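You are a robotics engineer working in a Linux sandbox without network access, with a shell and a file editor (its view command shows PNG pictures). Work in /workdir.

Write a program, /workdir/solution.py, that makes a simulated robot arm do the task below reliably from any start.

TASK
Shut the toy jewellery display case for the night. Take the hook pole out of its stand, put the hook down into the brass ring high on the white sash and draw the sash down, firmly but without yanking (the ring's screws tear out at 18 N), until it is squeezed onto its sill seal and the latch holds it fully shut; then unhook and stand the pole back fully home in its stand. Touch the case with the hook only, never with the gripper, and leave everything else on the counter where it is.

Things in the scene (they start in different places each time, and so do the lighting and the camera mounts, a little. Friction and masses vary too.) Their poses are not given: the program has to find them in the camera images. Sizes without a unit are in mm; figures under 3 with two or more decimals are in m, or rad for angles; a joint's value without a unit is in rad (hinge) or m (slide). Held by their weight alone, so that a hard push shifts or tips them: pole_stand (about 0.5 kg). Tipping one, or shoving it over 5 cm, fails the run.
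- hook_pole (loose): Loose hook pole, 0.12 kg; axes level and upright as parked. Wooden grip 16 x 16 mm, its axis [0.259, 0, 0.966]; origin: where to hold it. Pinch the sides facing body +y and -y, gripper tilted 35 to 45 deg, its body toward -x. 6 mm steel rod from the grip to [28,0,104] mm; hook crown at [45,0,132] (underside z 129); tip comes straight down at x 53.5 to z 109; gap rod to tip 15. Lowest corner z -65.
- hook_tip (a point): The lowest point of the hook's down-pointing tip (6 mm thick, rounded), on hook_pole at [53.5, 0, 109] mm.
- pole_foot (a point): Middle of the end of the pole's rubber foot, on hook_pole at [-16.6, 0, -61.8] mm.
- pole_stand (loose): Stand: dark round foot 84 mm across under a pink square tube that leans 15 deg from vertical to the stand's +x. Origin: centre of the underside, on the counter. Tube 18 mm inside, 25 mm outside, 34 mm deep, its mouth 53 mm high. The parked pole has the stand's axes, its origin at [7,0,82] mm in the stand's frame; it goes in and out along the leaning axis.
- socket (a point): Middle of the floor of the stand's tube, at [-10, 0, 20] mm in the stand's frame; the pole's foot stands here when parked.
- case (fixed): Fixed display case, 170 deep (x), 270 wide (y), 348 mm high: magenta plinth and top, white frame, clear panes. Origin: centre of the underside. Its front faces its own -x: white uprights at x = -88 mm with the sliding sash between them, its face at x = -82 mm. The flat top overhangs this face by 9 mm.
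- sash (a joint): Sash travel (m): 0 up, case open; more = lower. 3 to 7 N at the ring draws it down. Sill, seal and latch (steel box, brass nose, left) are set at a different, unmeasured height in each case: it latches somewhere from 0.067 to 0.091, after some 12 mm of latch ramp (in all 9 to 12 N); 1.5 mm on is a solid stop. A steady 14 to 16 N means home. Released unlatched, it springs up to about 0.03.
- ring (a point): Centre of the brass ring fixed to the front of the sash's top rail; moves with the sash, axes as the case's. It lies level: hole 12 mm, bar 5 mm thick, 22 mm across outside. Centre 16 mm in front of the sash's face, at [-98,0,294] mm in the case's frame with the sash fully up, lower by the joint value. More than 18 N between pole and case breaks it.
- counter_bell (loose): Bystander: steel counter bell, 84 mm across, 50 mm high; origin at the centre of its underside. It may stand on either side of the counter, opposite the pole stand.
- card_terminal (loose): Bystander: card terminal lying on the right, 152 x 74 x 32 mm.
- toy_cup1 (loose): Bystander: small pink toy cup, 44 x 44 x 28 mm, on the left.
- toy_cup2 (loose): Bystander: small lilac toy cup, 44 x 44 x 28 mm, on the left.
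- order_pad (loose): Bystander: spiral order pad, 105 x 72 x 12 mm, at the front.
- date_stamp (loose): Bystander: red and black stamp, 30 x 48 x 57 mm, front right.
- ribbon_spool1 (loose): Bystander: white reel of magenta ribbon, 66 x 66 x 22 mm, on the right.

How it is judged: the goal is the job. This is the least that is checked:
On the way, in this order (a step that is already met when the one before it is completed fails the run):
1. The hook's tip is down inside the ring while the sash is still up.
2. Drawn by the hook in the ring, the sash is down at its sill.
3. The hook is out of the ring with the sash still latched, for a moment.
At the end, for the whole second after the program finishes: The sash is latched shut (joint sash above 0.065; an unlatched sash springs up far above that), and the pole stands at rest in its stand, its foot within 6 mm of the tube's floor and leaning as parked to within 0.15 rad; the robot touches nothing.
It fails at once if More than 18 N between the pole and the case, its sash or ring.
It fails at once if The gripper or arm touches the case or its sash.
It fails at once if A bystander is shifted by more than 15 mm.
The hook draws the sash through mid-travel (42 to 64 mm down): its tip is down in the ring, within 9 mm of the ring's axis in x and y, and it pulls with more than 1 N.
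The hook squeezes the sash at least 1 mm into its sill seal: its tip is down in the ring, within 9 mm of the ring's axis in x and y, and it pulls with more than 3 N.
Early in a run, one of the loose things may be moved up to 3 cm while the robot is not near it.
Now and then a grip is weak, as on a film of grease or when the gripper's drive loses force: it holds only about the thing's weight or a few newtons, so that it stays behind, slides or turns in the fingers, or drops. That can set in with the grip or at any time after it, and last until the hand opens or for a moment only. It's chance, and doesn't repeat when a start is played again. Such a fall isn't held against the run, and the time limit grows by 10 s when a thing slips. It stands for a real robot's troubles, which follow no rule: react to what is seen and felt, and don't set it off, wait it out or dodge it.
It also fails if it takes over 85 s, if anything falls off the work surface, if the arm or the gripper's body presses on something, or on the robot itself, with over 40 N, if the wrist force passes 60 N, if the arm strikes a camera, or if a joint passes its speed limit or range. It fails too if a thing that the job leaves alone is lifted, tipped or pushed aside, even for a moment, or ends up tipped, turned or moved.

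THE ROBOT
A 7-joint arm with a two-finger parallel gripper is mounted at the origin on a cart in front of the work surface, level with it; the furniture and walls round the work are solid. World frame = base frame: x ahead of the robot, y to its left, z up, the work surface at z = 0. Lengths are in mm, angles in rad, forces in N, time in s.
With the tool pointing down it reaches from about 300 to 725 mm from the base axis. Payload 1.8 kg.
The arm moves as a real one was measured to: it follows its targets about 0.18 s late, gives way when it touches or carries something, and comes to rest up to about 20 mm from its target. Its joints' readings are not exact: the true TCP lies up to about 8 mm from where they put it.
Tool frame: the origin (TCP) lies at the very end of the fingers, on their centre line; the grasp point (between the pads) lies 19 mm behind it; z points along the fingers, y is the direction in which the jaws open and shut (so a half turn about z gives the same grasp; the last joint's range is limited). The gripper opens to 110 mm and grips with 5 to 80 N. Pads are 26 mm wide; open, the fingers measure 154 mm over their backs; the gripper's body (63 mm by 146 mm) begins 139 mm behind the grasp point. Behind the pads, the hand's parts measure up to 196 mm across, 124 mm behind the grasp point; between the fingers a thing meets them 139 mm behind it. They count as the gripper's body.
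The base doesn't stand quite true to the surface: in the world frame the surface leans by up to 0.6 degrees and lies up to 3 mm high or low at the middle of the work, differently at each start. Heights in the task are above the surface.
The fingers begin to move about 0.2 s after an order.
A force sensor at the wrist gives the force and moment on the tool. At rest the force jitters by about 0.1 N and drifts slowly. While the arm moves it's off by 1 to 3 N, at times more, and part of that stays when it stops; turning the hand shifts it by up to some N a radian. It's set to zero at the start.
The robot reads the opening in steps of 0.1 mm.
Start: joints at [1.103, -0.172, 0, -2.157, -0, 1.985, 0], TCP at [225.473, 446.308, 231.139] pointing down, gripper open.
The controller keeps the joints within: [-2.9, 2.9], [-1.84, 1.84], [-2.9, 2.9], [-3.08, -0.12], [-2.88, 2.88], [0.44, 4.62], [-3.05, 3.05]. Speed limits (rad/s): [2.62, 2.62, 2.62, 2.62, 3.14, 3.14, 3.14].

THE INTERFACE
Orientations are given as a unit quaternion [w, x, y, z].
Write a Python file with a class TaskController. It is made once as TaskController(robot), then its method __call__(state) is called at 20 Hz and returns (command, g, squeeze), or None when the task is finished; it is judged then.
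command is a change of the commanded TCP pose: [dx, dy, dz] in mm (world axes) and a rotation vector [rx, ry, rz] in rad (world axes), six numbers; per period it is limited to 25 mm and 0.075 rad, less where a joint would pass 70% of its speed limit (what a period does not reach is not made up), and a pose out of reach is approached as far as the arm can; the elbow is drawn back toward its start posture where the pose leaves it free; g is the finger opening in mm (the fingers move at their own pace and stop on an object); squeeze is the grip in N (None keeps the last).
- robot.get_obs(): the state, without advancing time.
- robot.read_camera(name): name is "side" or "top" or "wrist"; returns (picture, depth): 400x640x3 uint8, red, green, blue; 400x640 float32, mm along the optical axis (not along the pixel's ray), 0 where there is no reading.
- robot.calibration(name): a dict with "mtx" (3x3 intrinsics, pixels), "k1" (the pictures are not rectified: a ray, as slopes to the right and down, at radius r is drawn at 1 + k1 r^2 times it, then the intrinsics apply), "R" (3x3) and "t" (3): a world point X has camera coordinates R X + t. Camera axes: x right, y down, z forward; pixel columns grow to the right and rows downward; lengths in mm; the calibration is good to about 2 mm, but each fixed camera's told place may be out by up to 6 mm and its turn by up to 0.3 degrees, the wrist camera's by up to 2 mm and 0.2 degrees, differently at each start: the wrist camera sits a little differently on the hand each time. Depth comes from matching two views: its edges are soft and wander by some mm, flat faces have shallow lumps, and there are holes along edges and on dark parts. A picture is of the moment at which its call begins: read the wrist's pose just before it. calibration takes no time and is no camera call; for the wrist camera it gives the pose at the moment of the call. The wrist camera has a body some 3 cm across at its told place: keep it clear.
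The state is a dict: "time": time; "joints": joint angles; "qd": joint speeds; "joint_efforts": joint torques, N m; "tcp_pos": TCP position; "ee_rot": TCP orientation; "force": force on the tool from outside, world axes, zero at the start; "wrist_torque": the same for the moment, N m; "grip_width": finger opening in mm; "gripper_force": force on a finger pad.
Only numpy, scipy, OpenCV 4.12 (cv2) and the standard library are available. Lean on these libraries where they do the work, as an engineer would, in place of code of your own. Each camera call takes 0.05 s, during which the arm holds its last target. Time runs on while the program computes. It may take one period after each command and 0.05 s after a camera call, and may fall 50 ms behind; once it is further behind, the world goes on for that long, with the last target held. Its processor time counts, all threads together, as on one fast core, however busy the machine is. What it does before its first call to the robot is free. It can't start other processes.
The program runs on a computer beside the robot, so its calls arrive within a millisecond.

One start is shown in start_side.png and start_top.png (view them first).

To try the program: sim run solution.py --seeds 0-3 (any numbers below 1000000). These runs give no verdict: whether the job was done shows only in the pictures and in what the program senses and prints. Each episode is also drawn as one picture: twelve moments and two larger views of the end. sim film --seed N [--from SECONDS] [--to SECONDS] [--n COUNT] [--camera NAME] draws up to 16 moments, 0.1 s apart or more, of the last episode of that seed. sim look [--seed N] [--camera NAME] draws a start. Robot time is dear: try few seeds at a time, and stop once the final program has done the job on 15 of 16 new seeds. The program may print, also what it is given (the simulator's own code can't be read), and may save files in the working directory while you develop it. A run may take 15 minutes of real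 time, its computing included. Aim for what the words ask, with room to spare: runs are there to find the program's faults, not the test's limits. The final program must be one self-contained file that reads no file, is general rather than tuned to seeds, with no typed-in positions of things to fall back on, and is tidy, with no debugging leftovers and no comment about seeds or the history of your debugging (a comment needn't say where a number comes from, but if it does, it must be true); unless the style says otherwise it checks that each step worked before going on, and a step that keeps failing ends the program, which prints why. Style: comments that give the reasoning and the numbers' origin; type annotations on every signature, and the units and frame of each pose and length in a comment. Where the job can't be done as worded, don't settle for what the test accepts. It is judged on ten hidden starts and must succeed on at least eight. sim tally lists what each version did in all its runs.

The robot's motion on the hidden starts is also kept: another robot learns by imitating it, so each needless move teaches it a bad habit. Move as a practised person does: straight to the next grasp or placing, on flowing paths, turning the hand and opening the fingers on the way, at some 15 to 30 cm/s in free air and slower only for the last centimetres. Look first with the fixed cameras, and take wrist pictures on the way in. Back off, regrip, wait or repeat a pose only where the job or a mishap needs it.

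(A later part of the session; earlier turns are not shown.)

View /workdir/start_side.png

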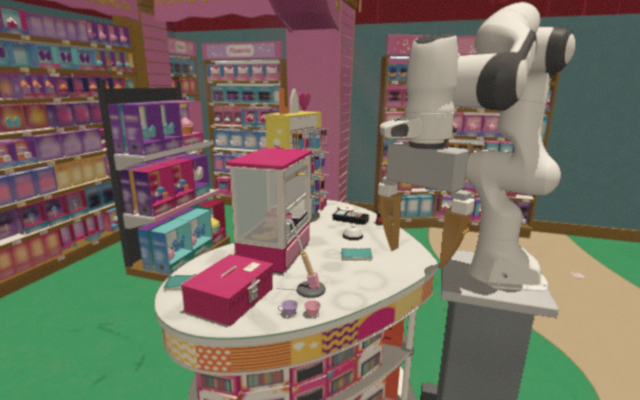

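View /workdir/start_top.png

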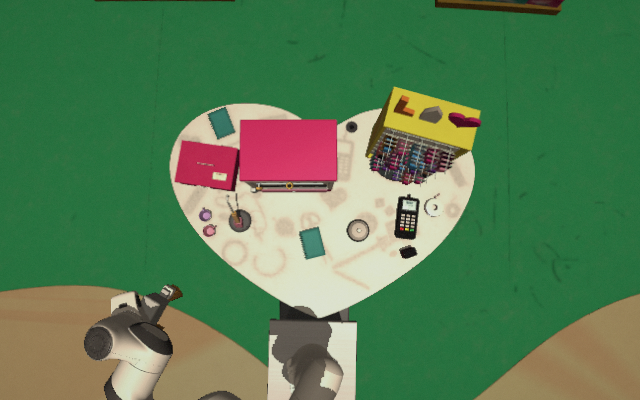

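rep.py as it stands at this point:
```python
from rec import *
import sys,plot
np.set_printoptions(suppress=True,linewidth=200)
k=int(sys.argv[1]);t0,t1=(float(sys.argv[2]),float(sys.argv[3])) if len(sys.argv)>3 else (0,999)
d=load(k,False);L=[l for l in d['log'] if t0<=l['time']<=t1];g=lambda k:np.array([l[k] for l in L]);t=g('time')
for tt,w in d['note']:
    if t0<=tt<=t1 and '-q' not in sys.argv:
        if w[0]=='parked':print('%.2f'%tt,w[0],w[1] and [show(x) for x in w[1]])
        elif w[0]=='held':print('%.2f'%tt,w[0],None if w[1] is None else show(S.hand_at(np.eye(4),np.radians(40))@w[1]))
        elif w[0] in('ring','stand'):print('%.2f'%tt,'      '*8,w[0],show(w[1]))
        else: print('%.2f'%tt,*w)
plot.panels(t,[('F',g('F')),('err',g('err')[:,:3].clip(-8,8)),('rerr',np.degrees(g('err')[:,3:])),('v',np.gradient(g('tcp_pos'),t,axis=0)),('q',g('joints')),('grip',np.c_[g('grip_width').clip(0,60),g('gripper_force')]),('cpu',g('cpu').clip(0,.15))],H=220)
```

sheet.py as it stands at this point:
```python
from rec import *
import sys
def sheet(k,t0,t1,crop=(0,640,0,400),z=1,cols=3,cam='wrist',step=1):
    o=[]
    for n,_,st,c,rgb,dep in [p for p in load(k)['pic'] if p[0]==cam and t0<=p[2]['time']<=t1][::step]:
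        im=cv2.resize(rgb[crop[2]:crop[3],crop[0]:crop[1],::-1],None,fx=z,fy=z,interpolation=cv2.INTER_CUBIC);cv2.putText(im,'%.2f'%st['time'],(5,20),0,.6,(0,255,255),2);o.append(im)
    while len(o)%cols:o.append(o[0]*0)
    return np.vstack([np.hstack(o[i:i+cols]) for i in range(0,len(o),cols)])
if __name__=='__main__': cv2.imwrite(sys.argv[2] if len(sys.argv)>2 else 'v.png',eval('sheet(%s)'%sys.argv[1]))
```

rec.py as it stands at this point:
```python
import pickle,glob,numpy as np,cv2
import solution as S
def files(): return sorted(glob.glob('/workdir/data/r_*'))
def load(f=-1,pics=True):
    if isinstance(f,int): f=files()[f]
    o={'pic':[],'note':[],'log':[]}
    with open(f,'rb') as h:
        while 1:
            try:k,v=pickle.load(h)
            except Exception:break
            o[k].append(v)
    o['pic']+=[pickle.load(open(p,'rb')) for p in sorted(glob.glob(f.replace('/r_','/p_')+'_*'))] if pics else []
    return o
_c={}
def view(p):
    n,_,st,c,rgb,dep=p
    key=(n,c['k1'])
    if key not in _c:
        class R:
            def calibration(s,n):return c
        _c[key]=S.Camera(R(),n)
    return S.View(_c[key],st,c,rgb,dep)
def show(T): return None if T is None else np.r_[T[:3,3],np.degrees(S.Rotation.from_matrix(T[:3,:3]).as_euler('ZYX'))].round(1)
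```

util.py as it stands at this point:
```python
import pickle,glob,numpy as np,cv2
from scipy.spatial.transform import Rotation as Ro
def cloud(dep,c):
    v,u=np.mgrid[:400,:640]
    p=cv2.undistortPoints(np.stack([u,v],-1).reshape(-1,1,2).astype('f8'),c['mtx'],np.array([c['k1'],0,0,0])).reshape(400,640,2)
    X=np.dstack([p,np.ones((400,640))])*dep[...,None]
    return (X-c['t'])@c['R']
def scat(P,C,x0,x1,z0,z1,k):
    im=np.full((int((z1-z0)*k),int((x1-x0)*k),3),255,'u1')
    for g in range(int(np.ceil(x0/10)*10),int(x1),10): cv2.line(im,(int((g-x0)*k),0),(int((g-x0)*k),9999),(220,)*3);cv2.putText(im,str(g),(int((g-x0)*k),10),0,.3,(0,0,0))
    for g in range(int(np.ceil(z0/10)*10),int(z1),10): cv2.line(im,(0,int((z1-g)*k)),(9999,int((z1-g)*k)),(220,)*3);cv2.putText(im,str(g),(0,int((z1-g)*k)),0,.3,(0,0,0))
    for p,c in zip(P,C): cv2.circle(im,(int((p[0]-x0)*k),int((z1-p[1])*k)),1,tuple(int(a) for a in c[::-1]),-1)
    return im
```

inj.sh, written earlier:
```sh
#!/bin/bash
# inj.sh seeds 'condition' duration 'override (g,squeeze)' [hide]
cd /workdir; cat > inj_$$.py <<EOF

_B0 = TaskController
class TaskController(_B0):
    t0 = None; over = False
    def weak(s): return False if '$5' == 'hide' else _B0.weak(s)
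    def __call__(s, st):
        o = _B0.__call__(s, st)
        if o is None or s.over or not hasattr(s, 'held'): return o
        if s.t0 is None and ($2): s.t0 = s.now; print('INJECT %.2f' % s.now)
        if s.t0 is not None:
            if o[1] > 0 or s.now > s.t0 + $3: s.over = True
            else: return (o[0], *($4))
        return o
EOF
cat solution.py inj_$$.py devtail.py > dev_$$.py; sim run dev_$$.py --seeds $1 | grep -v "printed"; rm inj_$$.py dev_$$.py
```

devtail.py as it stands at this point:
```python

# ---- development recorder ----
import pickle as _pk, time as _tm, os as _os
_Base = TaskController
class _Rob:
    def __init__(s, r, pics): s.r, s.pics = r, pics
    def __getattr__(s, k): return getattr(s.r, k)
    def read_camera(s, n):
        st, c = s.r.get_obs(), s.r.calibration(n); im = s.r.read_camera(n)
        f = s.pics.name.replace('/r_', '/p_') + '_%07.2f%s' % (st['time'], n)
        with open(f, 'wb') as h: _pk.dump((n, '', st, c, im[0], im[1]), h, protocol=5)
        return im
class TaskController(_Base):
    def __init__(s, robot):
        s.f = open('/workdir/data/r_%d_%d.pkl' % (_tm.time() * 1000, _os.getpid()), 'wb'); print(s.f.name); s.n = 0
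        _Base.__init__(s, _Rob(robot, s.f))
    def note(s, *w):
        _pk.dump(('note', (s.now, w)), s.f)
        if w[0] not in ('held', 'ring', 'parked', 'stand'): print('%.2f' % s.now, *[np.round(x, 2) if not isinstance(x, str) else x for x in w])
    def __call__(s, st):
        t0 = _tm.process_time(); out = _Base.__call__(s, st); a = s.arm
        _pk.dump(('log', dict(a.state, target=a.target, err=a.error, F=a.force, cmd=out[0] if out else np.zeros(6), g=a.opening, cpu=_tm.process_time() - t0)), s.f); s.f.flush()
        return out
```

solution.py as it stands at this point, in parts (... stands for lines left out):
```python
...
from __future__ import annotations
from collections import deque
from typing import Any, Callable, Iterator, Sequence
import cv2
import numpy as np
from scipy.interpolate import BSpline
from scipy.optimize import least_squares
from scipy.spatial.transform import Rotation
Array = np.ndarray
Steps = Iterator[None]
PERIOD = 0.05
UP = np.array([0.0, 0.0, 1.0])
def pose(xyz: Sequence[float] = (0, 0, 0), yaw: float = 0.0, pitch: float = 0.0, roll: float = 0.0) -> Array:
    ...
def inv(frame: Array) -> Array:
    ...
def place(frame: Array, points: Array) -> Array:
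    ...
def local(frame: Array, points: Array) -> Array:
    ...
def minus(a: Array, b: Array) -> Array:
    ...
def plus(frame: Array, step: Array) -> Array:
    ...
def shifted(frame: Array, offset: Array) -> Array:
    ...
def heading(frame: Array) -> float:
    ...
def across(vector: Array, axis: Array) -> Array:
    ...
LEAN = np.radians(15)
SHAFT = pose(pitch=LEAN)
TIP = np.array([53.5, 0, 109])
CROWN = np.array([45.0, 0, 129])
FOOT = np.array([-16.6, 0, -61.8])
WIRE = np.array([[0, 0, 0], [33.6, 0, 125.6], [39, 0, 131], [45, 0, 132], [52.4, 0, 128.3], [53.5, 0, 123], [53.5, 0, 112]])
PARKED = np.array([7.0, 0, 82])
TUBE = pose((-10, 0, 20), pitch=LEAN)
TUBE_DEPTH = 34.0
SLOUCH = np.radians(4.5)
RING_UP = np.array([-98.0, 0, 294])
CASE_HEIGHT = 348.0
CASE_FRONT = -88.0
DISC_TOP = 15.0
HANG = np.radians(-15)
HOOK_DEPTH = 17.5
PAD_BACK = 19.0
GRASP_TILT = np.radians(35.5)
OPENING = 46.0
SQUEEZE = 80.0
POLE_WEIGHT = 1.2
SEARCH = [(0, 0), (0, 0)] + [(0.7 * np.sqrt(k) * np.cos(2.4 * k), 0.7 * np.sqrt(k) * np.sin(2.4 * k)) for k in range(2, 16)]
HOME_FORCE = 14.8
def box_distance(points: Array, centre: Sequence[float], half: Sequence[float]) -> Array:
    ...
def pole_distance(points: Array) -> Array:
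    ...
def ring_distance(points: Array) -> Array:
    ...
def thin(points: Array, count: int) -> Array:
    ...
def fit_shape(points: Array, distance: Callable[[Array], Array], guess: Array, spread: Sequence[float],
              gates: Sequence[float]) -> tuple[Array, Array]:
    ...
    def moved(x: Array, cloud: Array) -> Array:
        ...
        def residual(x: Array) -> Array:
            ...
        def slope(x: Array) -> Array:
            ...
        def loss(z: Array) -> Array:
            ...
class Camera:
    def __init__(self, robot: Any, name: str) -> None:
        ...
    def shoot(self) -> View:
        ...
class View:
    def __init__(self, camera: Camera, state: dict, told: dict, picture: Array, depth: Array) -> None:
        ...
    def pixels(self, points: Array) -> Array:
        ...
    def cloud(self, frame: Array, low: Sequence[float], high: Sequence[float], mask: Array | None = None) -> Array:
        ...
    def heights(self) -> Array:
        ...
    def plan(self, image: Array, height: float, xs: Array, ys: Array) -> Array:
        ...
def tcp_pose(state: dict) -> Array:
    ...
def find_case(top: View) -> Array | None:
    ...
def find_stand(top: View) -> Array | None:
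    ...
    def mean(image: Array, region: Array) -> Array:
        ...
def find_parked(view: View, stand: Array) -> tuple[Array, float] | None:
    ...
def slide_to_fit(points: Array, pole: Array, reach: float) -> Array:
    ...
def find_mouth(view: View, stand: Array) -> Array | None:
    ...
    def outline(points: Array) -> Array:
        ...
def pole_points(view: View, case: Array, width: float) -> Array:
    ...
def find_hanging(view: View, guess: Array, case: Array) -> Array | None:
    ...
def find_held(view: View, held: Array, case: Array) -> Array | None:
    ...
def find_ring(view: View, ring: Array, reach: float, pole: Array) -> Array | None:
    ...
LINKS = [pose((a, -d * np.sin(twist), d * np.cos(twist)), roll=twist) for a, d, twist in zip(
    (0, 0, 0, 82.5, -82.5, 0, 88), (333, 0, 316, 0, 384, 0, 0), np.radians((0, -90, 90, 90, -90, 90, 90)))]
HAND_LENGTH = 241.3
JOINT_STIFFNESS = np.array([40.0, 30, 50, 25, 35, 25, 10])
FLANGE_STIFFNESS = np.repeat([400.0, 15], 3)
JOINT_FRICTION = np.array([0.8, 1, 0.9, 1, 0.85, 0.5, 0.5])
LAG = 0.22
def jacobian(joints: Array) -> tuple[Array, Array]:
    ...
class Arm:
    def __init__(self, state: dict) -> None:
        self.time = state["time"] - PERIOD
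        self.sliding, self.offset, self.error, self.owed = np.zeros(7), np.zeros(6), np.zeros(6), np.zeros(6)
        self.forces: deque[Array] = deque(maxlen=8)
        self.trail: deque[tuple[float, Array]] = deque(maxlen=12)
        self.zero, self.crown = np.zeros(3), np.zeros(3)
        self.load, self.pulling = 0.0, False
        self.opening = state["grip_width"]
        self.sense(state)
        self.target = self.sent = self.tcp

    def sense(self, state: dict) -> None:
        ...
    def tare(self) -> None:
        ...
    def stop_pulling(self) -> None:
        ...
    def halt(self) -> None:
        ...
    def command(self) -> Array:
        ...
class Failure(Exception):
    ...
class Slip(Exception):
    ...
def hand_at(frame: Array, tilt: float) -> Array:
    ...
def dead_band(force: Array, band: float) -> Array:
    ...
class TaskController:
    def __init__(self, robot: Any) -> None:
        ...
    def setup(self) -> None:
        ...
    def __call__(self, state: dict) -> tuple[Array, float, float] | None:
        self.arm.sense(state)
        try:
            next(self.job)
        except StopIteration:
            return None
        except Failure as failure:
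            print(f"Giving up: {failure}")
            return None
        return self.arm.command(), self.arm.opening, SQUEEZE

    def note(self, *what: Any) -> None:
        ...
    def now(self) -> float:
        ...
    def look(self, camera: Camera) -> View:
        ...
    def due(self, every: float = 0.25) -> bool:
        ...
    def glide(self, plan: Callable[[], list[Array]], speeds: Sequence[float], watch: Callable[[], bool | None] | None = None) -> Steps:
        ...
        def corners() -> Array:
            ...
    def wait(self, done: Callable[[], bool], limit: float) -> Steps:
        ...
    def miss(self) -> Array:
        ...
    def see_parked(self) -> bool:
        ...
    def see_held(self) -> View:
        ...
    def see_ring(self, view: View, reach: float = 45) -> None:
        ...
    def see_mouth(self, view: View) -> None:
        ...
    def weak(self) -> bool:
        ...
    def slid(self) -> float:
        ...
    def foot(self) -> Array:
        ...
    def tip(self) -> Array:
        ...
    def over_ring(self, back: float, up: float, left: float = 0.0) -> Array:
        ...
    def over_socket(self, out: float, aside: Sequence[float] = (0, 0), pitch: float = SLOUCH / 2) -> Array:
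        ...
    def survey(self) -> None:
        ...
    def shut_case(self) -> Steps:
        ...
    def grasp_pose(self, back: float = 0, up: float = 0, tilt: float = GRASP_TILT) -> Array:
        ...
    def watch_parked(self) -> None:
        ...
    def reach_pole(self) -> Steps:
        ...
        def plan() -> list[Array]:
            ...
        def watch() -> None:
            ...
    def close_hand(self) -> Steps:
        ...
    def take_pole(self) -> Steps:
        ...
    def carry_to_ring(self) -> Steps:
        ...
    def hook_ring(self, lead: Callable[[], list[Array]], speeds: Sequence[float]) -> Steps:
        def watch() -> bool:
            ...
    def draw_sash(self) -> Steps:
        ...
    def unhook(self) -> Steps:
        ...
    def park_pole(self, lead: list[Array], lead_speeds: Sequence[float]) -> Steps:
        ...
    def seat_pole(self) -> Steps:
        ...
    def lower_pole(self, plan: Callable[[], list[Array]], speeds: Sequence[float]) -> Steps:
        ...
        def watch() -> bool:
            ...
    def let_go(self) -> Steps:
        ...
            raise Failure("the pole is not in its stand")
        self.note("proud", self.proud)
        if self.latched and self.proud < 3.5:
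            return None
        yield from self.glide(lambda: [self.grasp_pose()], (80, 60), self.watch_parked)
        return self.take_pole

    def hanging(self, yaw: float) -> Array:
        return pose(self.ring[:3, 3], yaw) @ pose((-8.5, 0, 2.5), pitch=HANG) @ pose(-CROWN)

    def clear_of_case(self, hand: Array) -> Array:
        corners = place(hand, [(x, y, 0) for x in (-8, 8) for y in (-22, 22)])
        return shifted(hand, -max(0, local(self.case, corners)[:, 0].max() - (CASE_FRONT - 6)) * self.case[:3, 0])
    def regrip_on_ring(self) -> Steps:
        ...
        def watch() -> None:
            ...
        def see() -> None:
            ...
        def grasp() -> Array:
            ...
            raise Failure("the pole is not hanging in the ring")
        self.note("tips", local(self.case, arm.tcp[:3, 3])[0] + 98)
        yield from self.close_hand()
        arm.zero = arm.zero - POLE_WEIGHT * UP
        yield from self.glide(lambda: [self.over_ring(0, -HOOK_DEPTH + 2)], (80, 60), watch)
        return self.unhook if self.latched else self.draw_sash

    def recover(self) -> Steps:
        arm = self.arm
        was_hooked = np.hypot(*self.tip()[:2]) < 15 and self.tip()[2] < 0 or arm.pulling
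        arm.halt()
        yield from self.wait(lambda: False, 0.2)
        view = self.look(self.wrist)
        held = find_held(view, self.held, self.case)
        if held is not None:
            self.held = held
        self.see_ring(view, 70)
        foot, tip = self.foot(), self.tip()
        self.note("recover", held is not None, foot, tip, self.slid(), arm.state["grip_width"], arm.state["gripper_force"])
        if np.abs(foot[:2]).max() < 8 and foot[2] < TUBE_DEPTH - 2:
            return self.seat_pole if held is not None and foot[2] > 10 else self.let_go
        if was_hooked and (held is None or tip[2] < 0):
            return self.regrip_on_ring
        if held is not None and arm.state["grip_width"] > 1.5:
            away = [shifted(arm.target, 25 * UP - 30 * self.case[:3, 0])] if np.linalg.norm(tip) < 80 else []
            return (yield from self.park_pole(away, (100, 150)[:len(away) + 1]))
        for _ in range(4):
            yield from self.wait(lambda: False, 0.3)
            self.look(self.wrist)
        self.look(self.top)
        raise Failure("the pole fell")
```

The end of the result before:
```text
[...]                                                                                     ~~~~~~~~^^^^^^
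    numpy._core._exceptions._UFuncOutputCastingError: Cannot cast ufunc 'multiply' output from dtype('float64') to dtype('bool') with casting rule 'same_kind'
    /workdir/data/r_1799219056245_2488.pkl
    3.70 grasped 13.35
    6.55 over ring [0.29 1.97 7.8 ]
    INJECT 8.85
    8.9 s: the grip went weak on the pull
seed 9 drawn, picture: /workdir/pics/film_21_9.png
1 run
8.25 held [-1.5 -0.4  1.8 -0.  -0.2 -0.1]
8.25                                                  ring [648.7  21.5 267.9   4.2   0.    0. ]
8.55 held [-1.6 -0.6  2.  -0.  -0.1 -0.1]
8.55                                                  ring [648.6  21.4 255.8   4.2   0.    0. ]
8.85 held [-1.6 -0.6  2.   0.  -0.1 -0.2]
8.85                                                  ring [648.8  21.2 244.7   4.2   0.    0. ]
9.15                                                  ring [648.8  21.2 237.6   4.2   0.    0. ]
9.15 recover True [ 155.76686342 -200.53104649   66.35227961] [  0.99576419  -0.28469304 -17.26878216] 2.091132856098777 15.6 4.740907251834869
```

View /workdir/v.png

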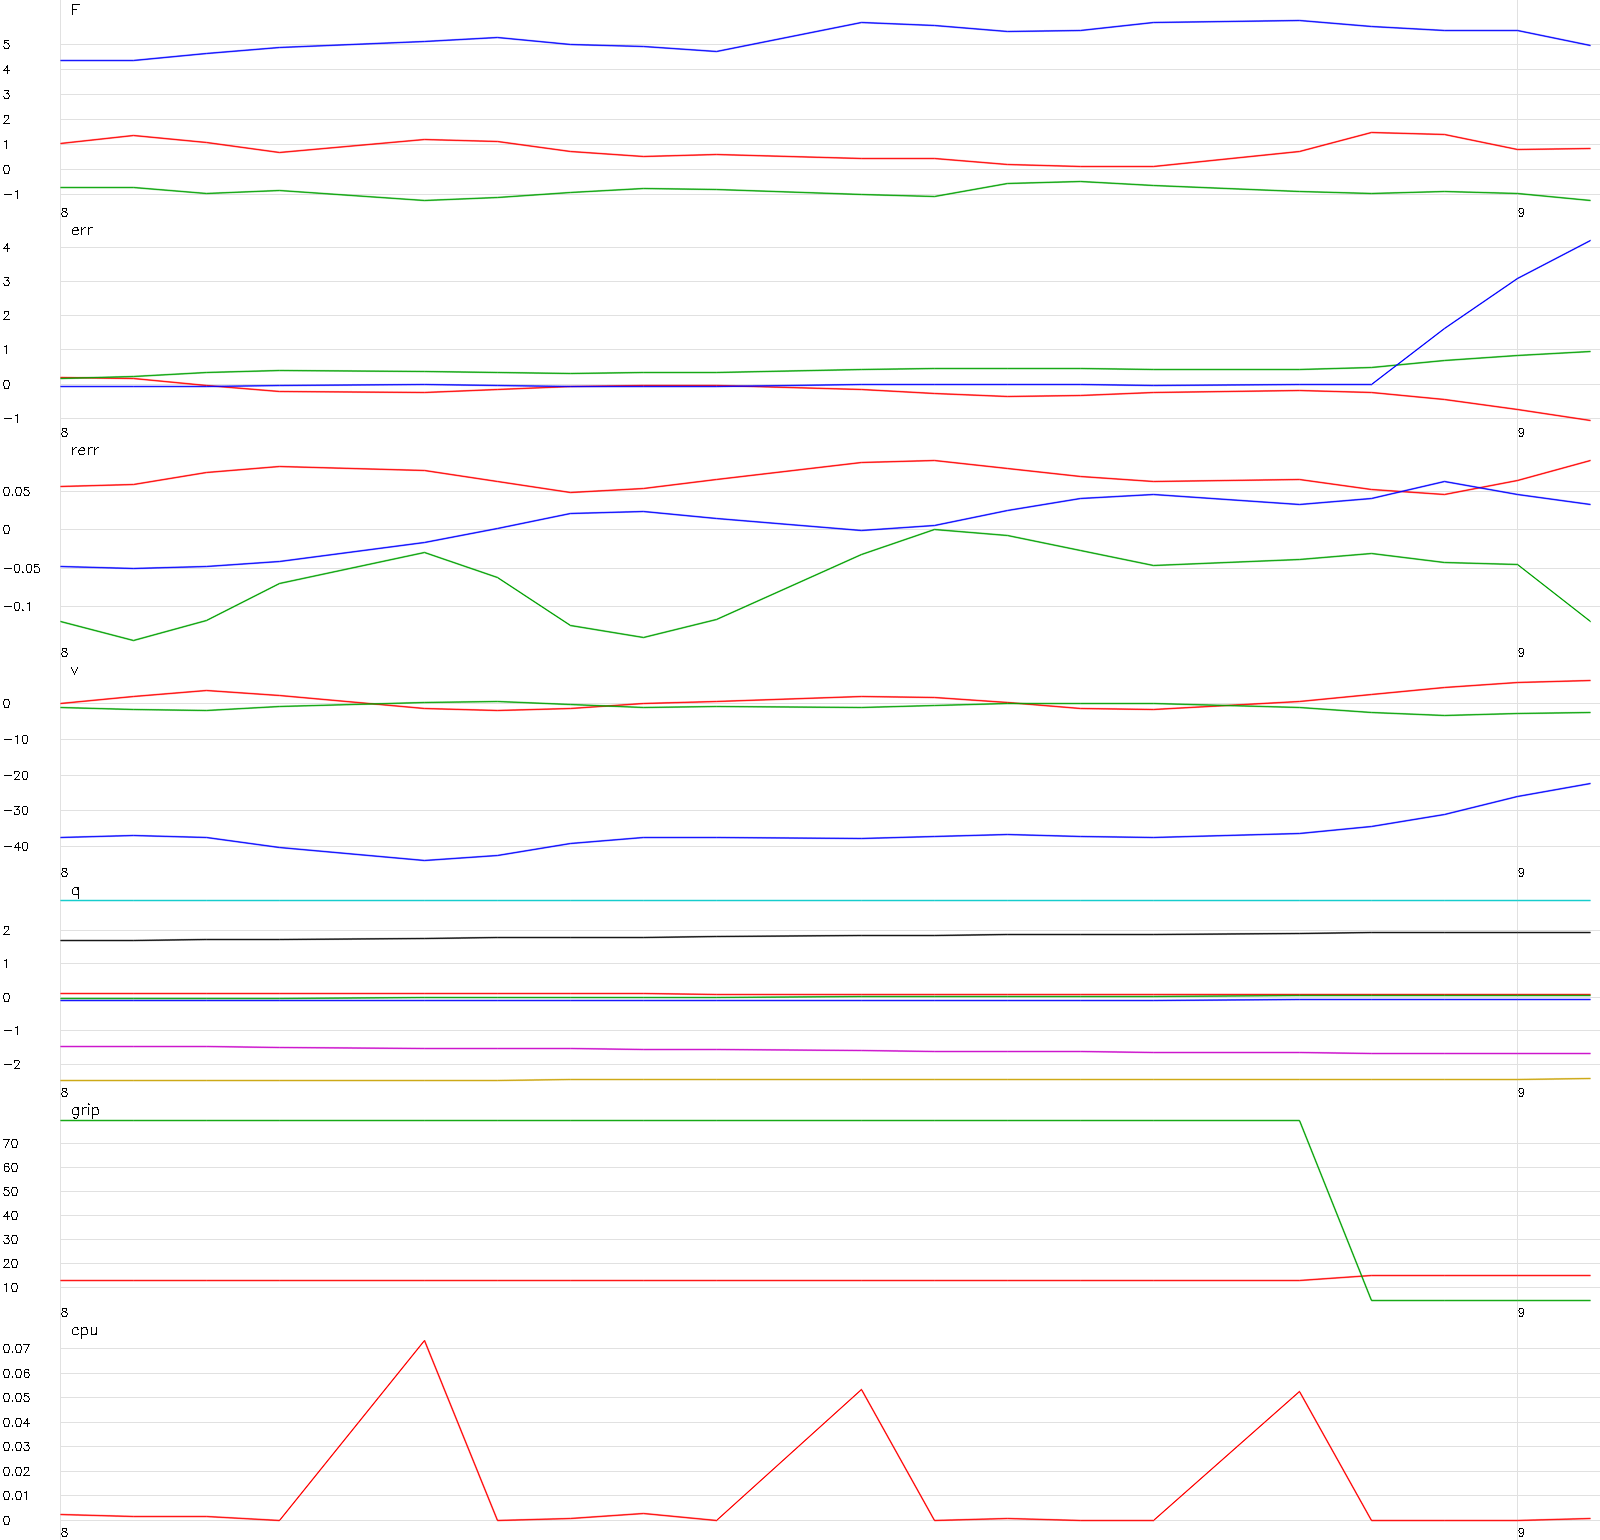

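```bash
cd /workdir; sed -i 's/np.round(x, 2) if/np.round(np.asarray(x, float), 2) if/' devtail.py; ./inj.sh 9-9 "s.arm.pulling and s.ring[2,3]<255" 99 "15.72,5"; python3 rep.py -1 8 30
```

View /workdir/v.png

```text
seed 9: ran (25.91 s, 0.31 s of it while the program computed)
  peaks (forces smoothed over 0.04 s; joint_speed as a share of its limit): {'wrist_N': 13.88, 'joint_speed': 0.52}
    /workdir/data/r_1799219143204_2539.pkl
    3.59 grasped 13.35
    6.44 over ring [0.02 1.83 7.88]
    INJECT 8.74
    8.8 s: the grip went weak on the pull
    9.04 recover 1.0 [ 155.05 -200.     66.19] [  1.3   -0.4  -17.23] 1.69 15.75 2.92
    9.09 eased [  1.36   0.05 -16.79] [-0.59 -0.91  1.44]
    11.44 hung [  3.69  -0.06 -14.99] [0.16 0.19 3.72]
    12.29 tips -5.77
    12.64 grasped 13.05
    15.74 over ring [ -0.14   0.74 -15.95]
    18.51 home [  1.72  -0.63 -17.61]
    23.71 stopped [-0.36  0.67  0.01] [-1.5  -0.3   4.23]
    24.61 proud -0.63
seed 9 drawn, picture: /workdir/pics/film_22_9.png
1 run
8.14 held [-1.7 -0.4  1.9  0.  -0.2 -0.1]
8.14                                                  ring [648.8  21.5 268.    4.5   0.    0. ]
8.44 held [-1.7 -0.5  1.8  0.  -0.2 -0.1]
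8.44                                                  ring [648.9  21.3 255.9   4.5   0.    0. ]
8.74 held [-1.8 -0.5  1.8  0.  -0.1 -0.1]
8.74                                                  ring [648.9  21.2 245.    4.5   0.    0. ]
9.04                                                  ring [648.7  21.3 237.3   4.5   0.    0. ]
9.04 recover True [ 155.04978217 -199.99768485   66.18882304] [  1.29612435  -0.40015454 -17.2344249 ] 1.6865413972224121 15.75 2.915676087141037
9.09 eased [  1.35879852   0.0501846  -16.78765457] [-0.58769243 -0.90937023  1.44435644]
9.34 held [-1.7 -1.1  2.1 -0.  -0.7  0.1]
9.34                                                  ring [649.   21.2 239.4   4.5   0.    0. ]
9.64 held [-1.8 -0.7  1.7  0.  -0.3 -0. ]
9.64                                                  ring [648.6  21.1 241.6   4.5   0.    0. ]
9.94 held [-1.7 -1.   2.  -0.  -0.7  0.2]
9.94                                                  ring [648.7  21.  241.6   4.5   0.    0. ]
10.24 held [-1.5 -0.6  2.  -0.  -0.7  0.3]
10.24                                                  ring [648.4  20.9 241.4   4.5   0.    0. ]
10.54 held [-1.7 -0.4  1.9 -0.  -0.6  0.1]
10.54                                                  ring [648.5  20.8 241.3   4.5   0.    0. ]
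10.84 held [-1.7 -0.4  2.  -0.  -0.3  0.2]
10.84                                                  ring [648.3  20.6 241.3   4.5   0.    0. ]
11.14 held [-1.9 -0.2  1.9 -0.  -0.3 -0. ]
11.14                                                  ring [648.3  20.7 241.3   4.5   0.    0. ]
11.44 hung [  3.69181407  -0.06363459 -14.98506557] [0.16278807 0.19250318 3.71564257]
11.79 parked [array([630.4,  22.4, 107.5,  -2. , -15.2,   0.3])]
11.79                                                  ring [648.2  20.6 241.    4.5   0.    0. ]
11.99 parked None
12.19 parked None
12.29 tips -5.774644369891959
12.64 held [10.9 -0.6 -7.8  0.  -9.3 -0. ]
12.64 grasped 13.049999999999999
12.94 held [11.  -0.4 -7.8  0.  -9.4  0. ]
12.94                                                  ring [648.2  20.  240.8   4.5   0.    0. ]
13.24 held [10.9 -0.6 -7.8  0.  -9.  -0. ]
13.24                                                  ring [647.9  20.1 240.8   4.5   0.    0. ]
13.54 held [11.1 -0.8 -7.9 -0.  -9.5  0.1]
13.54                                                  ring [648.1  20.2 240.8   4.5   0.    0. ]
13.84 held [11.1 -0.6 -8.  -0.  -9.4  0.1]
13.84                                                  ring [648.2  20.4 240.9   4.5   0.    0. ]
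14.14 held [11.  -0.5 -7.9 -0.  -9.2  0.1]
14.14                                                  ring [648.3  20.6 241.1   4.5   0.    0. ]
14.44 held [11.1 -0.5 -7.8 -0.  -9.2  0. ]
14.44                                                  ring [648.3  21.  241.2   4.5   0.    0. ]
14.74 held [11.  -0.5 -7.8 -0.  -9.1  0.1]
14.74                                                  ring [648.3  20.9 241.8   4.5   0.    0. ]
15.04 held [11.1 -0.5 -7.7 -0.  -9.2  0. ]
15.04                                                  ring [648.7  21.3 242.8   4.5   0.    0. ]
15.34 held [11.1 -0.5 -7.8 -0.  -9.3  0.1]
15.34                                                  ring [648.8  21.3 243.3   4.5   0.    0. ]
15.64 held [11.1 -0.6 -7.8 -0.  -9.3 -0. ]
15.64                                                  ring [649.2  21.3 244.1   4.5   0.    0. ]
15.74 over ring [ -0.14109936   0.73748793 -15.9487291 ]
15.94 held [11.3 -0.8 -7.8 -0.  -9.2  0. ]
15.94                                                  ring [649.4  21.3 245.    4.5   0.    0. ]
16.24 held [11.1 -0.6 -7.8 -0.  -9.5 -0. ]
16.24                                                  ring [649.4  21.1 245.    4.5   0.    0. ]
16.56 held [11.2 -0.4 -7.8 -0.  -9.4 -0. ]
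16.56                                                  ring [649.7  21.2 239.4   4.5   0.    0. ]
16.86 held [11.2 -0.5 -7.7 -0.  -9.8  0. ]
16.86                                                  ring [649.2  21.3 234.    4.5   0.    0. ]
17.16 held [11.1 -0.8 -7.6 -0.  -9.8 -0.1]
17.16                                                  ring [649.2  21.  230.    4.5   0.    0. ]
17.46 held [11.  -0.6 -7.6 -0.  -9.9 -0.1]
17.46                                                  ring [649.3  21.  222.7   4.5   0.    0. ]
17.96 held [ 11.2  -0.4  -7.6  -0.  -10.4  -0. ]
17.96                                                  ring [649.1  21.1 222.4   4.5   0.    0. ]
18.46 held [ 11.1  -0.6  -7.6  -0.  -10.4  -0. ]
18.46                                                  ring [648.9  21.1 222.4   4.5   0.    0. ]
18.51 home [  1.71574727  -0.63241082 -17.61028313]
18.91 held [ 11.4  -0.7  -7.6  -0.  -10.8   0.2]
18.91                                                  ring [649.5  21.3 222.7   4.5   0.    0. ]
19.21 held [11.2 -0.6 -7.9 -0.  -9.4  0. ]
19.21                                                  ring [649.6  21.3 224.9   4.5   0.    0. ]
19.51 held [11.1 -0.6 -7.9 -0.  -9.3 -0. ]
19.51                                                  ring [650.1  20.9 225.3   4.5   0.    0. ]
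19.81 held [11.1 -0.5 -8.  -0.  -9.4  0.1]
19.81                                                  ring [650.1  20.9 225.4   4.5   0.    0. ]
20.11 held [11.1 -0.7 -7.7 -0.  -9.3 -0.1]
20.11                                                  ring [650.8  21.2 226.2   4.5   0.    0. ]
20.41 held [11.1 -0.8 -8.  -0.  -9.4 -0.1]
20.71 held [11.2 -0.5 -7.8 -0.  -9.4  0.1]
21.01 held [11.1 -0.8 -7.8 -0.  -9.3 -0. ]
21.21 held [11.2 -0.5 -7.8 -0.  -9.3  0.1]
21.21                                                  stand None
21.41 held [11.  -0.9 -7.8 -0.  -9.3 -0.1]
21.41                                                  stand [466.7 265.8   4.8 -10.4   0.    0. ]
21.61 held [11.  -0.9 -7.8 -0.  -9.3 -0.1]
21.61                                                  stand [466.5 266.1   4.8 -10.4   0.    0. ]
21.81 held [11.2 -1.  -7.7 -0.  -9.4 -0.1]
21.81                                                  stand [466.3 266.2   4.8 -10.4   0.    0. ]
22.01 held [11.2 -1.  -7.8 -0.  -9.4 -0.1]
22.01                                                  stand [466.1 266.4   4.8 -10.4   0.    0. ]
22.21 held [11.2 -0.8 -7.9 -0.  -9.4 -0.1]
22.21                                                  stand [466.1 266.7   4.8 -10.4   0.    0. ]
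22.41 held [11.1 -0.8 -7.8 -0.  -9.3 -0. ]
22.41                                                  stand None
22.71 held [11.1 -0.4 -7.7 -0.  -9.3 -0. ]
23.01 held [11.1 -0.8 -7.9 -0.  -9.3 -0.1]
23.31 held [11.1 -0.8 -7.7 -0.  -9.2 -0.1]
23.61 held [11.2 -0.7 -7.7 -0.  -9.3 -0. ]
23.71 stopped [-0.36289082  0.67286559  0.00903795] [-1.49500665 -0.29819798  4.22992792]
24.61 parked [array([475.7, 265.5,  86.6, -11.3,   3.3,  -0.1])]
24.61 proud -0.6307036156618153
```

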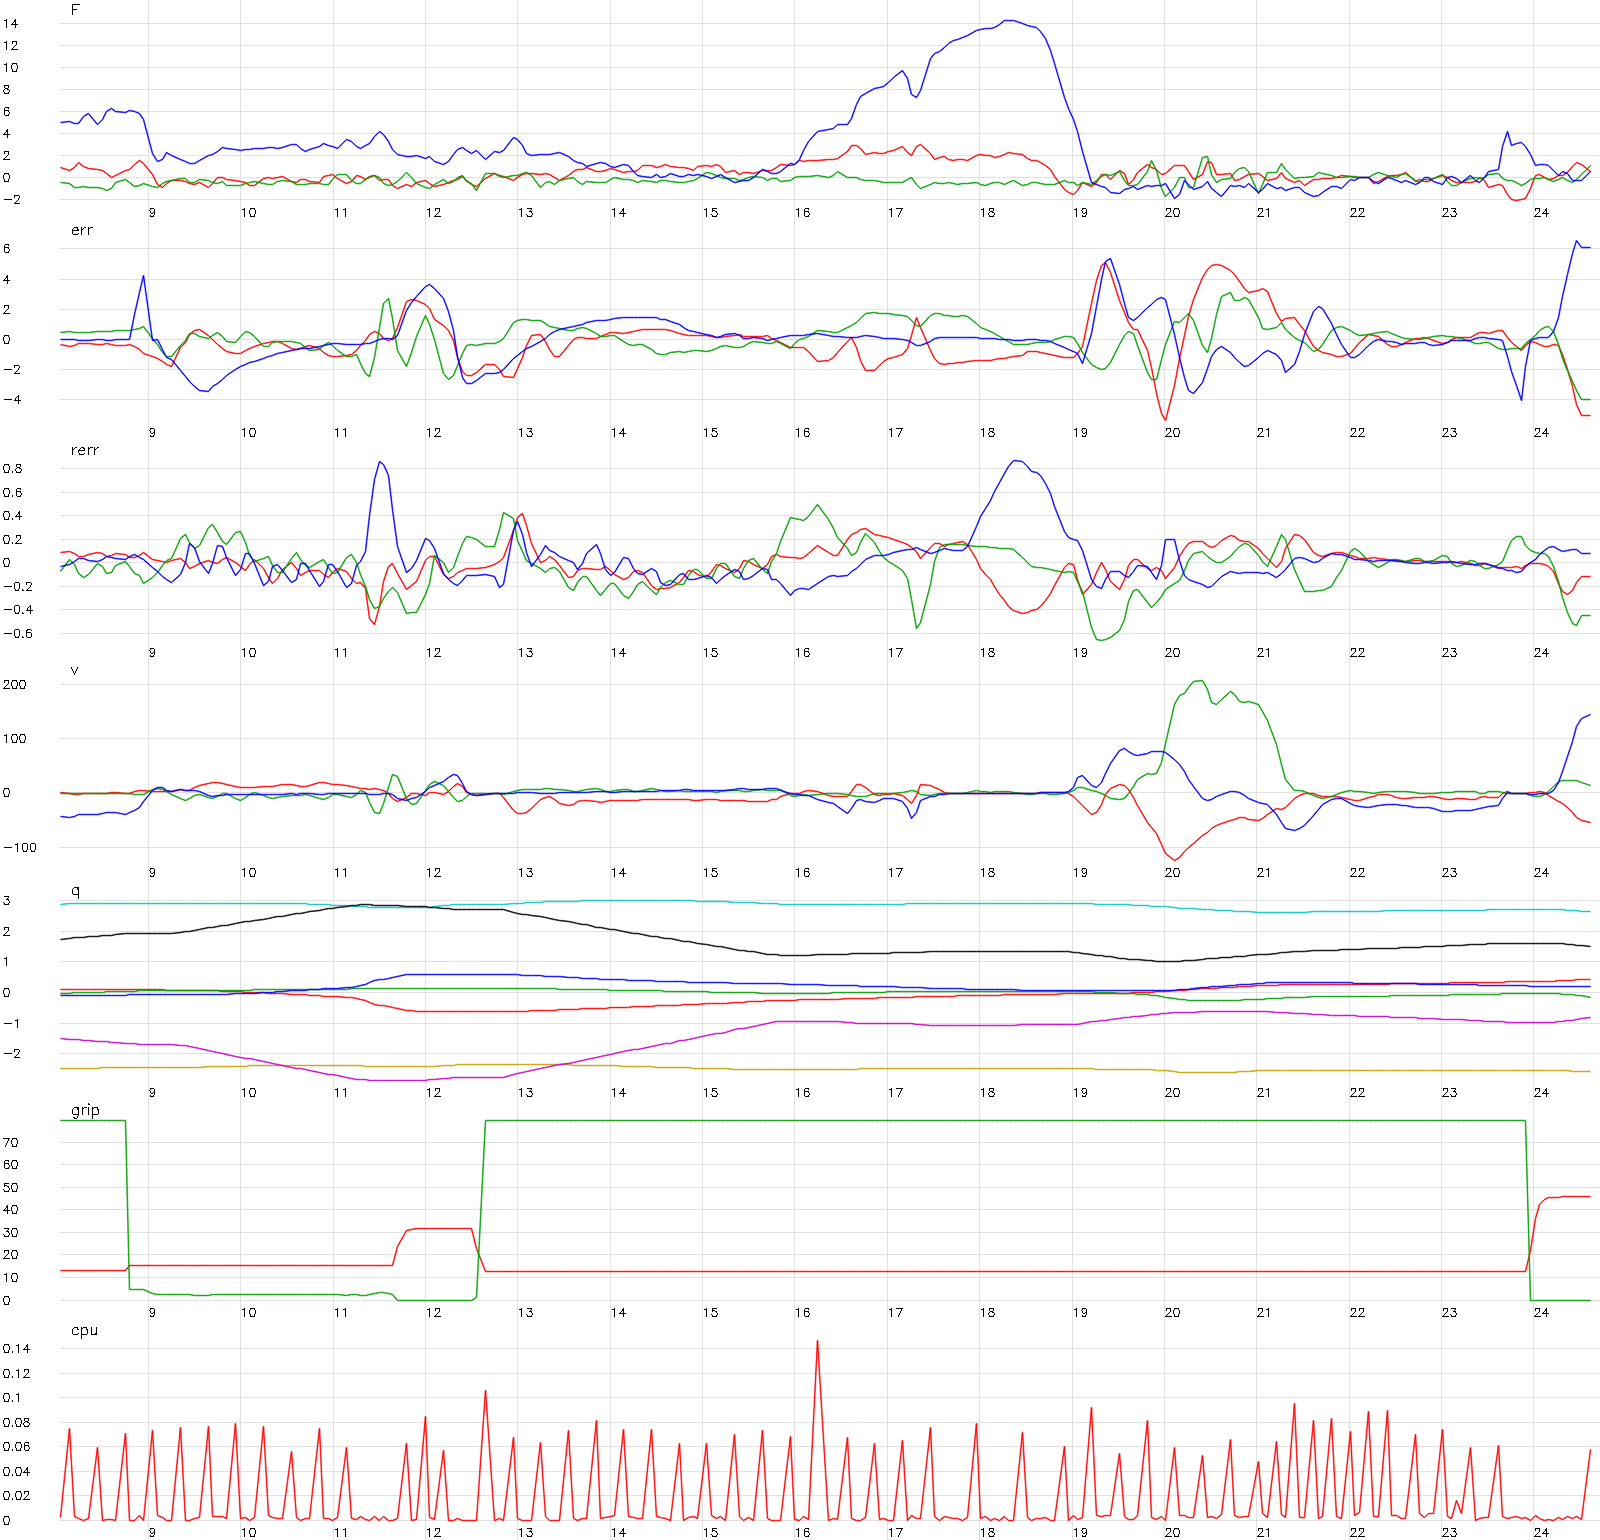

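```bash
cd /workdir; python3 sheet.py "-1,11,13" ; sim film --seed 9 --from 11.5 --to 12.7 --n 4 --camera side; python3 - <<'E'
from rec import *
np.set_printoptions(suppress=True,linewidth=200)
d=load(-1);ring=[w[1] for t,w in d['note'] if w[0]=='ring' and t<12][-1];case=ring@S.pose((98,0,-ring[2,3]+4.8))
for p in d['pic']:
    t=p[2]['time']
    if 11.5<t<13:
        v=view(p);P=S.pole_points(v,case,30)
        g=ring@S.pose((-8.5,0,2.5),yaw=-.1,pitch=-.4)@S.pose(-S.CROWN)
        r,m=S.fit_shape(P,S.pole_distance,g,(5,5,3,.03,.1,.1),(20,8,3));print(t,len(P),len(m),show(S.inv(case)@r),S.local(case,S.place(r,S.FOOT)).round(),S.local(case,v.tcp[:3,3]).round())
v=view([p for p in d['pic'] if 19.7<p[2]['time']][0]);P=S.local(case,v.cloud(case,(-130,-40,-5),(-40,40,290),v.depth>0))
import util;cv2.imwrite('v3.png',util.scat(P[:,[0,2]],P*0,-130,-40,-5,290,4))
E
```

View /workdir/v.png

View /workdir/v3.png

```text
picture: /workdir/pics/part_1_9.png
11.7417 700 582 [-115.6    1.8  102.7   -3.6  -17.7    0.5] [-113.    2.   39.] [-103.    3.   89.]
11.9417 700 696 [-104.3   -1.2  102.2    4.5  -20.2   -1.3] [-98.  -2.  38.] [-104.   -0.   87.]
12.1417 700 697 [-106.4   -4.3  102.3    0.3  -19.4   -2.5] [-102.   -7.   39.] [-104.    3.   89.]
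12.5917 700 691 [-105.1    1.3  101.8   -5.6  -19.9   -0.1] [-100.    1.   38.] [-102.    2.   95.]
12.8917 700 697 [-105.6    1.8  101.7   -6.7  -19.6    0.1] [-101.    1.   38.] [-103.    2.   95.]
```

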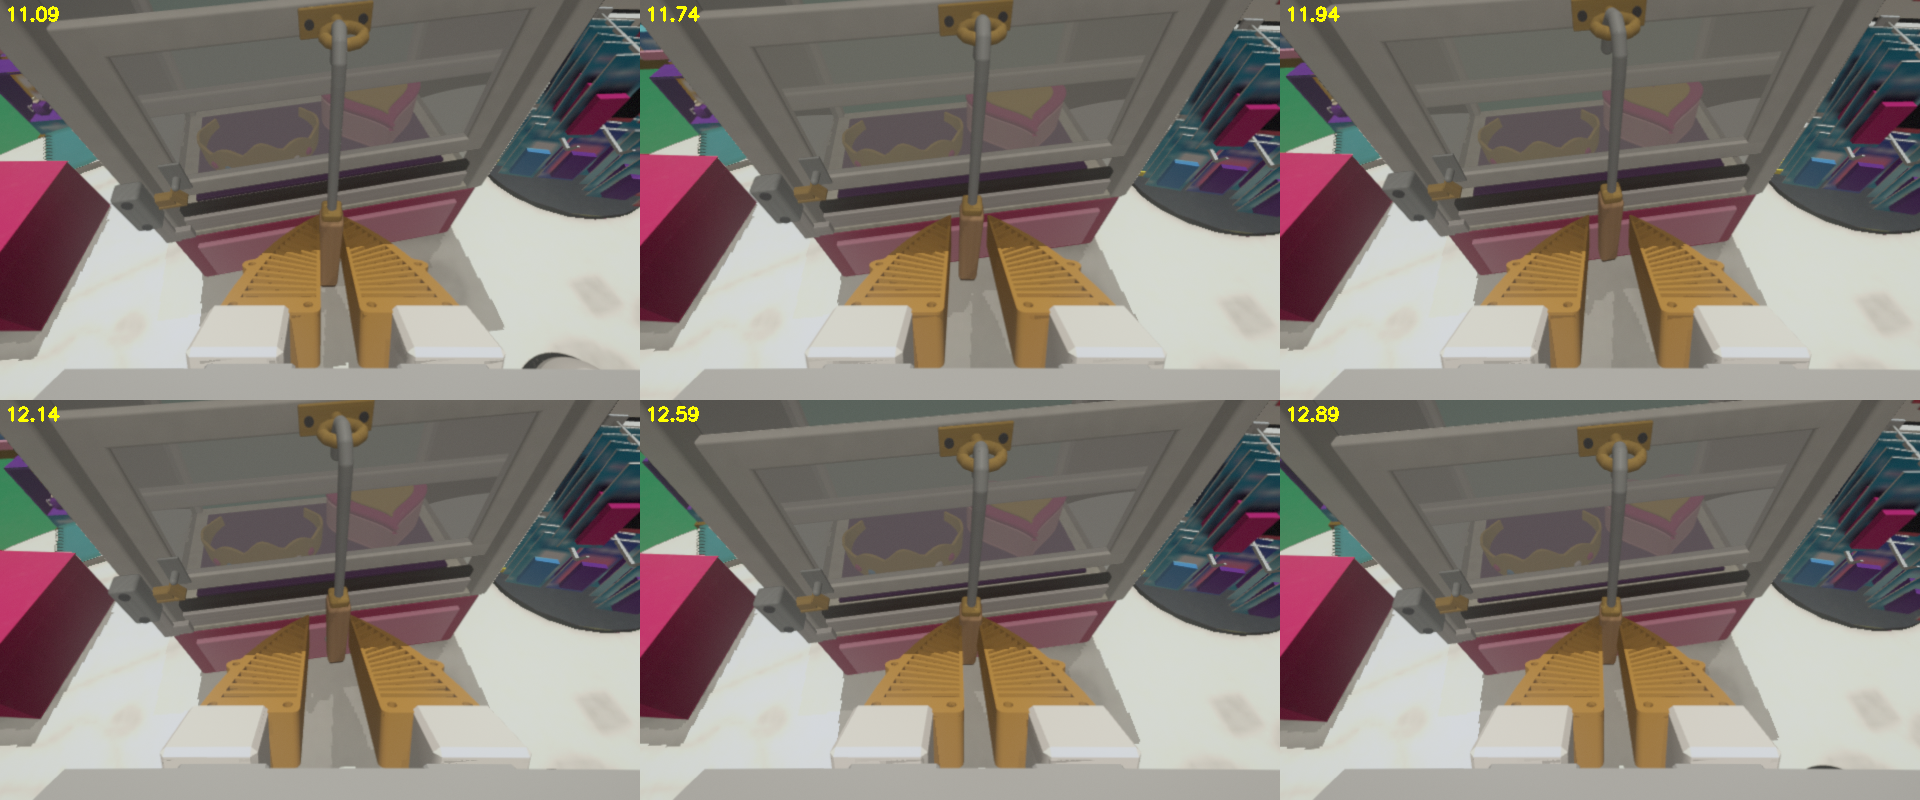

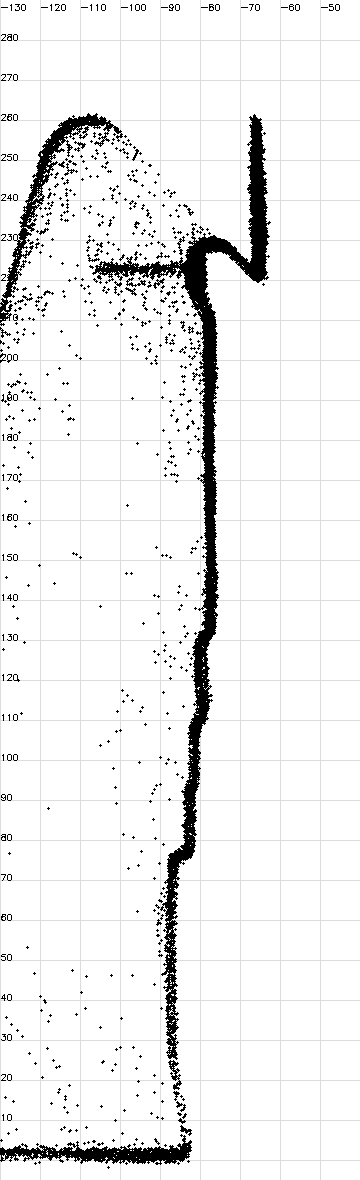

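```bash
cd /workdir; python3 - <<'E'
s=open('solution.py').read()
i=s.index("    def hanging(self");j=s.index("    def recover")
s=s[:i]+'''    def hanging(self) -> Array:
        return pose(self.ring[:3, 3], heading(self.case)) @ pose((-8.5, 0, 2.5), pitch=HANG) @ pose(-CROWN)

    def hand_on_hanging(self, along: float) -> Array:
        """."""
        grip = place(self.hanging() @ SHAFT, (0, 0, along))
        back = 5 if grip[2] > self.stand[2, 3] + PLINTH_TOP + 10 else 11
        return hand_at(pose(grip, heading(self.case)) @ pose((-back, 0, 0)), np.radians(45))

    def regrip_on_ring(self) -> Steps:
        arm = self.arm

        def watch() -> None:
            if self.due():
                view = self.look(self.wrist)
                if arm.opening:
                    pole = find_hanging(view, self.hanging(), self.case)
                    held = None if pole is None else inv(view.tcp) @ pole
                else:
                    held = find_held(view, self.held, self.case)
                self.note("held", held)
                if held is not None:
                    self.held, self.seen_parked = held, self.now
                self.see_ring(view)

        if arm.state["grip_width"] > 8:
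            eased = shifted(arm.target, 45 * UP)
            yield from self.glide(lambda: [eased], (35, 35), lambda: watch() or arm.force[2] < 2.8)
            arm.halt()
            self.note("eased", self.tip(), arm.force)
            arm.squeeze = 5
            along = local(self.held @ SHAFT, (0, 0, -PAD_BACK))[2]
            yield from self.glide(lambda: [self.hand_on_hanging(along)], (70, 45), watch)
            yield from self.wait(lambda: np.linalg.norm(self.miss()) < 4, 0.6)
            self.note("hung", self.tip(), arm.force)
        arm.opening, arm.squeeze = 30, SQUEEZE
        yield from self.wait(lambda: arm.state["grip_width"] > 26, 1.0)
        self.seen_parked = -np.inf
        along = np.clip(self.stand[2, 3] + PLINTH_TOP + 20 - self.hanging()[2, 3], 0, 20)
        yield from self.glide(lambda: [self.hand_on_hanging(along)], (50, 40), watch)
        yield from self.wait(lambda: watch() or np.linalg.norm(self.miss()) < 2.5 and self.now - self.seen_parked < 0.5, 1.2)
        if self.now - self.seen_parked > 1:
            raise Slip("the pole is not hanging in the ring")
        self.note("tips", local(self.case, arm.tcp[:3, 3]))
        self.pole = self.hanging()
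        yield from self.close_hand()
        arm.zero = arm.zero - POLE_WEIGHT * UP
        yield from self.glide(lambda: [self.over_ring(0, -HOOK_DEPTH + 2)], (90, 70), watch)
        return self.unhook if self.latched else self.draw_sash

'''+s[j:]
s=s.replace("HANG = np.radians(-15)","HANG = np.radians(-19.5)\nPLINTH_TOP = 77.0").replace('''        self.opening = state["grip_width"]
''','''        self.opening, self.squeeze = state["grip_width"], SQUEEZE
''').replace("self.arm.opening, SQUEEZE","self.arm.opening, self.arm.squeeze")
open('solution.py','w').write(s)
E
./inj.sh 2-2 "s.arm.pulling and s.ring[2,3]<255" 99 "15.95,5" hide & sleep 2;  ./inj.sh 3-3 "not s.latched and s.now>6.2" 99 "15.92,5" hide & sleep 2; ./inj.sh 4-4 "s.latched and np.hypot(*s.tip()[:2])>90" 0.5 "15.92,5" hide; wait
```

```text
seed 3: ran (10.58 s, 0.23 s of it while the program computed)
  peaks (forces smoothed over 0.04 s; joint_speed as a share of its limit): {'wrist_N': 2.8, 'joint_speed': 0.41}
    /workdir/data/r_1799219392544_2655.pkl
    4.92 grasped 13.35
    INJECT 6.22
    7.0 s: the pole slid in the fingers
    7.28 recover 1.0 [-52.61 142.04 148.88] [  4.22   3.22 -88.32] 150.68 15.9 0.06
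    7.6 s: the pole is not where it was held
    7.83 recover 0.0 [-70.31 117.6  152.27] [ -7.46 -28.96 -78.45] 150.68 15.9 0.0
    Giving up: the pole fell
seed 3 drawn, picture: /workdir/pics/film_24_3.png
1 run
seed 4: ran (18.16 s, 0.26 s of it while the program computed)
  peaks (forces smoothed over 0.04 s; joint_speed as a share of its limit): {'wrist_N': 13.14, 'joint_speed': 0.53}
    /workdir/data/r_1799219394423_2666.pkl
    5.26 grasped 13.35
    8.31 over ring [ 1.17  1.34 13.75]
    12.11 home [  1.55  -0.39 -17.59]
    INJECT 14.31
    15.2 s: the pole is not where it was held
    15.41 recover 0.0 [-6.74 -0.93 69.39] [ -52.61 -246.86   26.2 ] 34.46 0.45 0.0
    Giving up: the pole fell
seed 4 drawn, picture: /workdir/pics/film_25_4.png
1 run
seed 2: ran (37.01 s, 0.16 s of it while the program computed)
  peaks (forces smoothed over 0.04 s; joint_speed as a share of its limit): {'wrist_N': 13.53, 'joint_speed': 0.57}
    /workdir/data/r_1799219390525_2638.pkl
    5.81 grasped 13.35
    9.06 over ring [ 1.45 -1.02 12.51]
    INJECT 10.81
    11.4 s: the pole slid in the fingers on the pull
    11.66 recover 1.0 [ 38.21 196.24  44.26] [  2.76  -0.78 -14.2 ] 22.42 15.9 0.84
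    11.66 eased [  2.76  -0.78 -14.2 ] [-0.34  0.78  0.86]
    13.81 hung [ 8.67 -2.05 -7.23] [-0.3  -0.21  3.38]
    14.81 tips [-97.64   0.55  95.36]
    15.16 grasped 12.9
    18.21 over ring [  0.18  -0.68 -16.78]
    20.0 s: the pole slid in the fingers on the pull
    20.26 recover 1.0 [ 36.49 189.13  18.48] [  1.29   0.18 -17.12] 5.57 8.7 79.99
    20.41 eased [  2.23   0.23 -15.49] [1.52 0.41 2.42]
    24.71 hung [  3.34   1.22 -11.95] [ 0.02 -0.1  -1.21]
    25.56 tips [-9.893e+01  1.000e-02  8.216e+01]
    25.91 grasped 11.4
    27.86 over ring [  0.65   0.5  -15.  ]
    29.56 home [  0.92   0.11 -17.33]
    34.71 stopped [ 1.34 -0.19 -0.86] [0.11 0.92 4.31]
    35.71 proud -0.54
seed 2 drawn, picture: /workdir/pics/film_23_2.png
1 run
```

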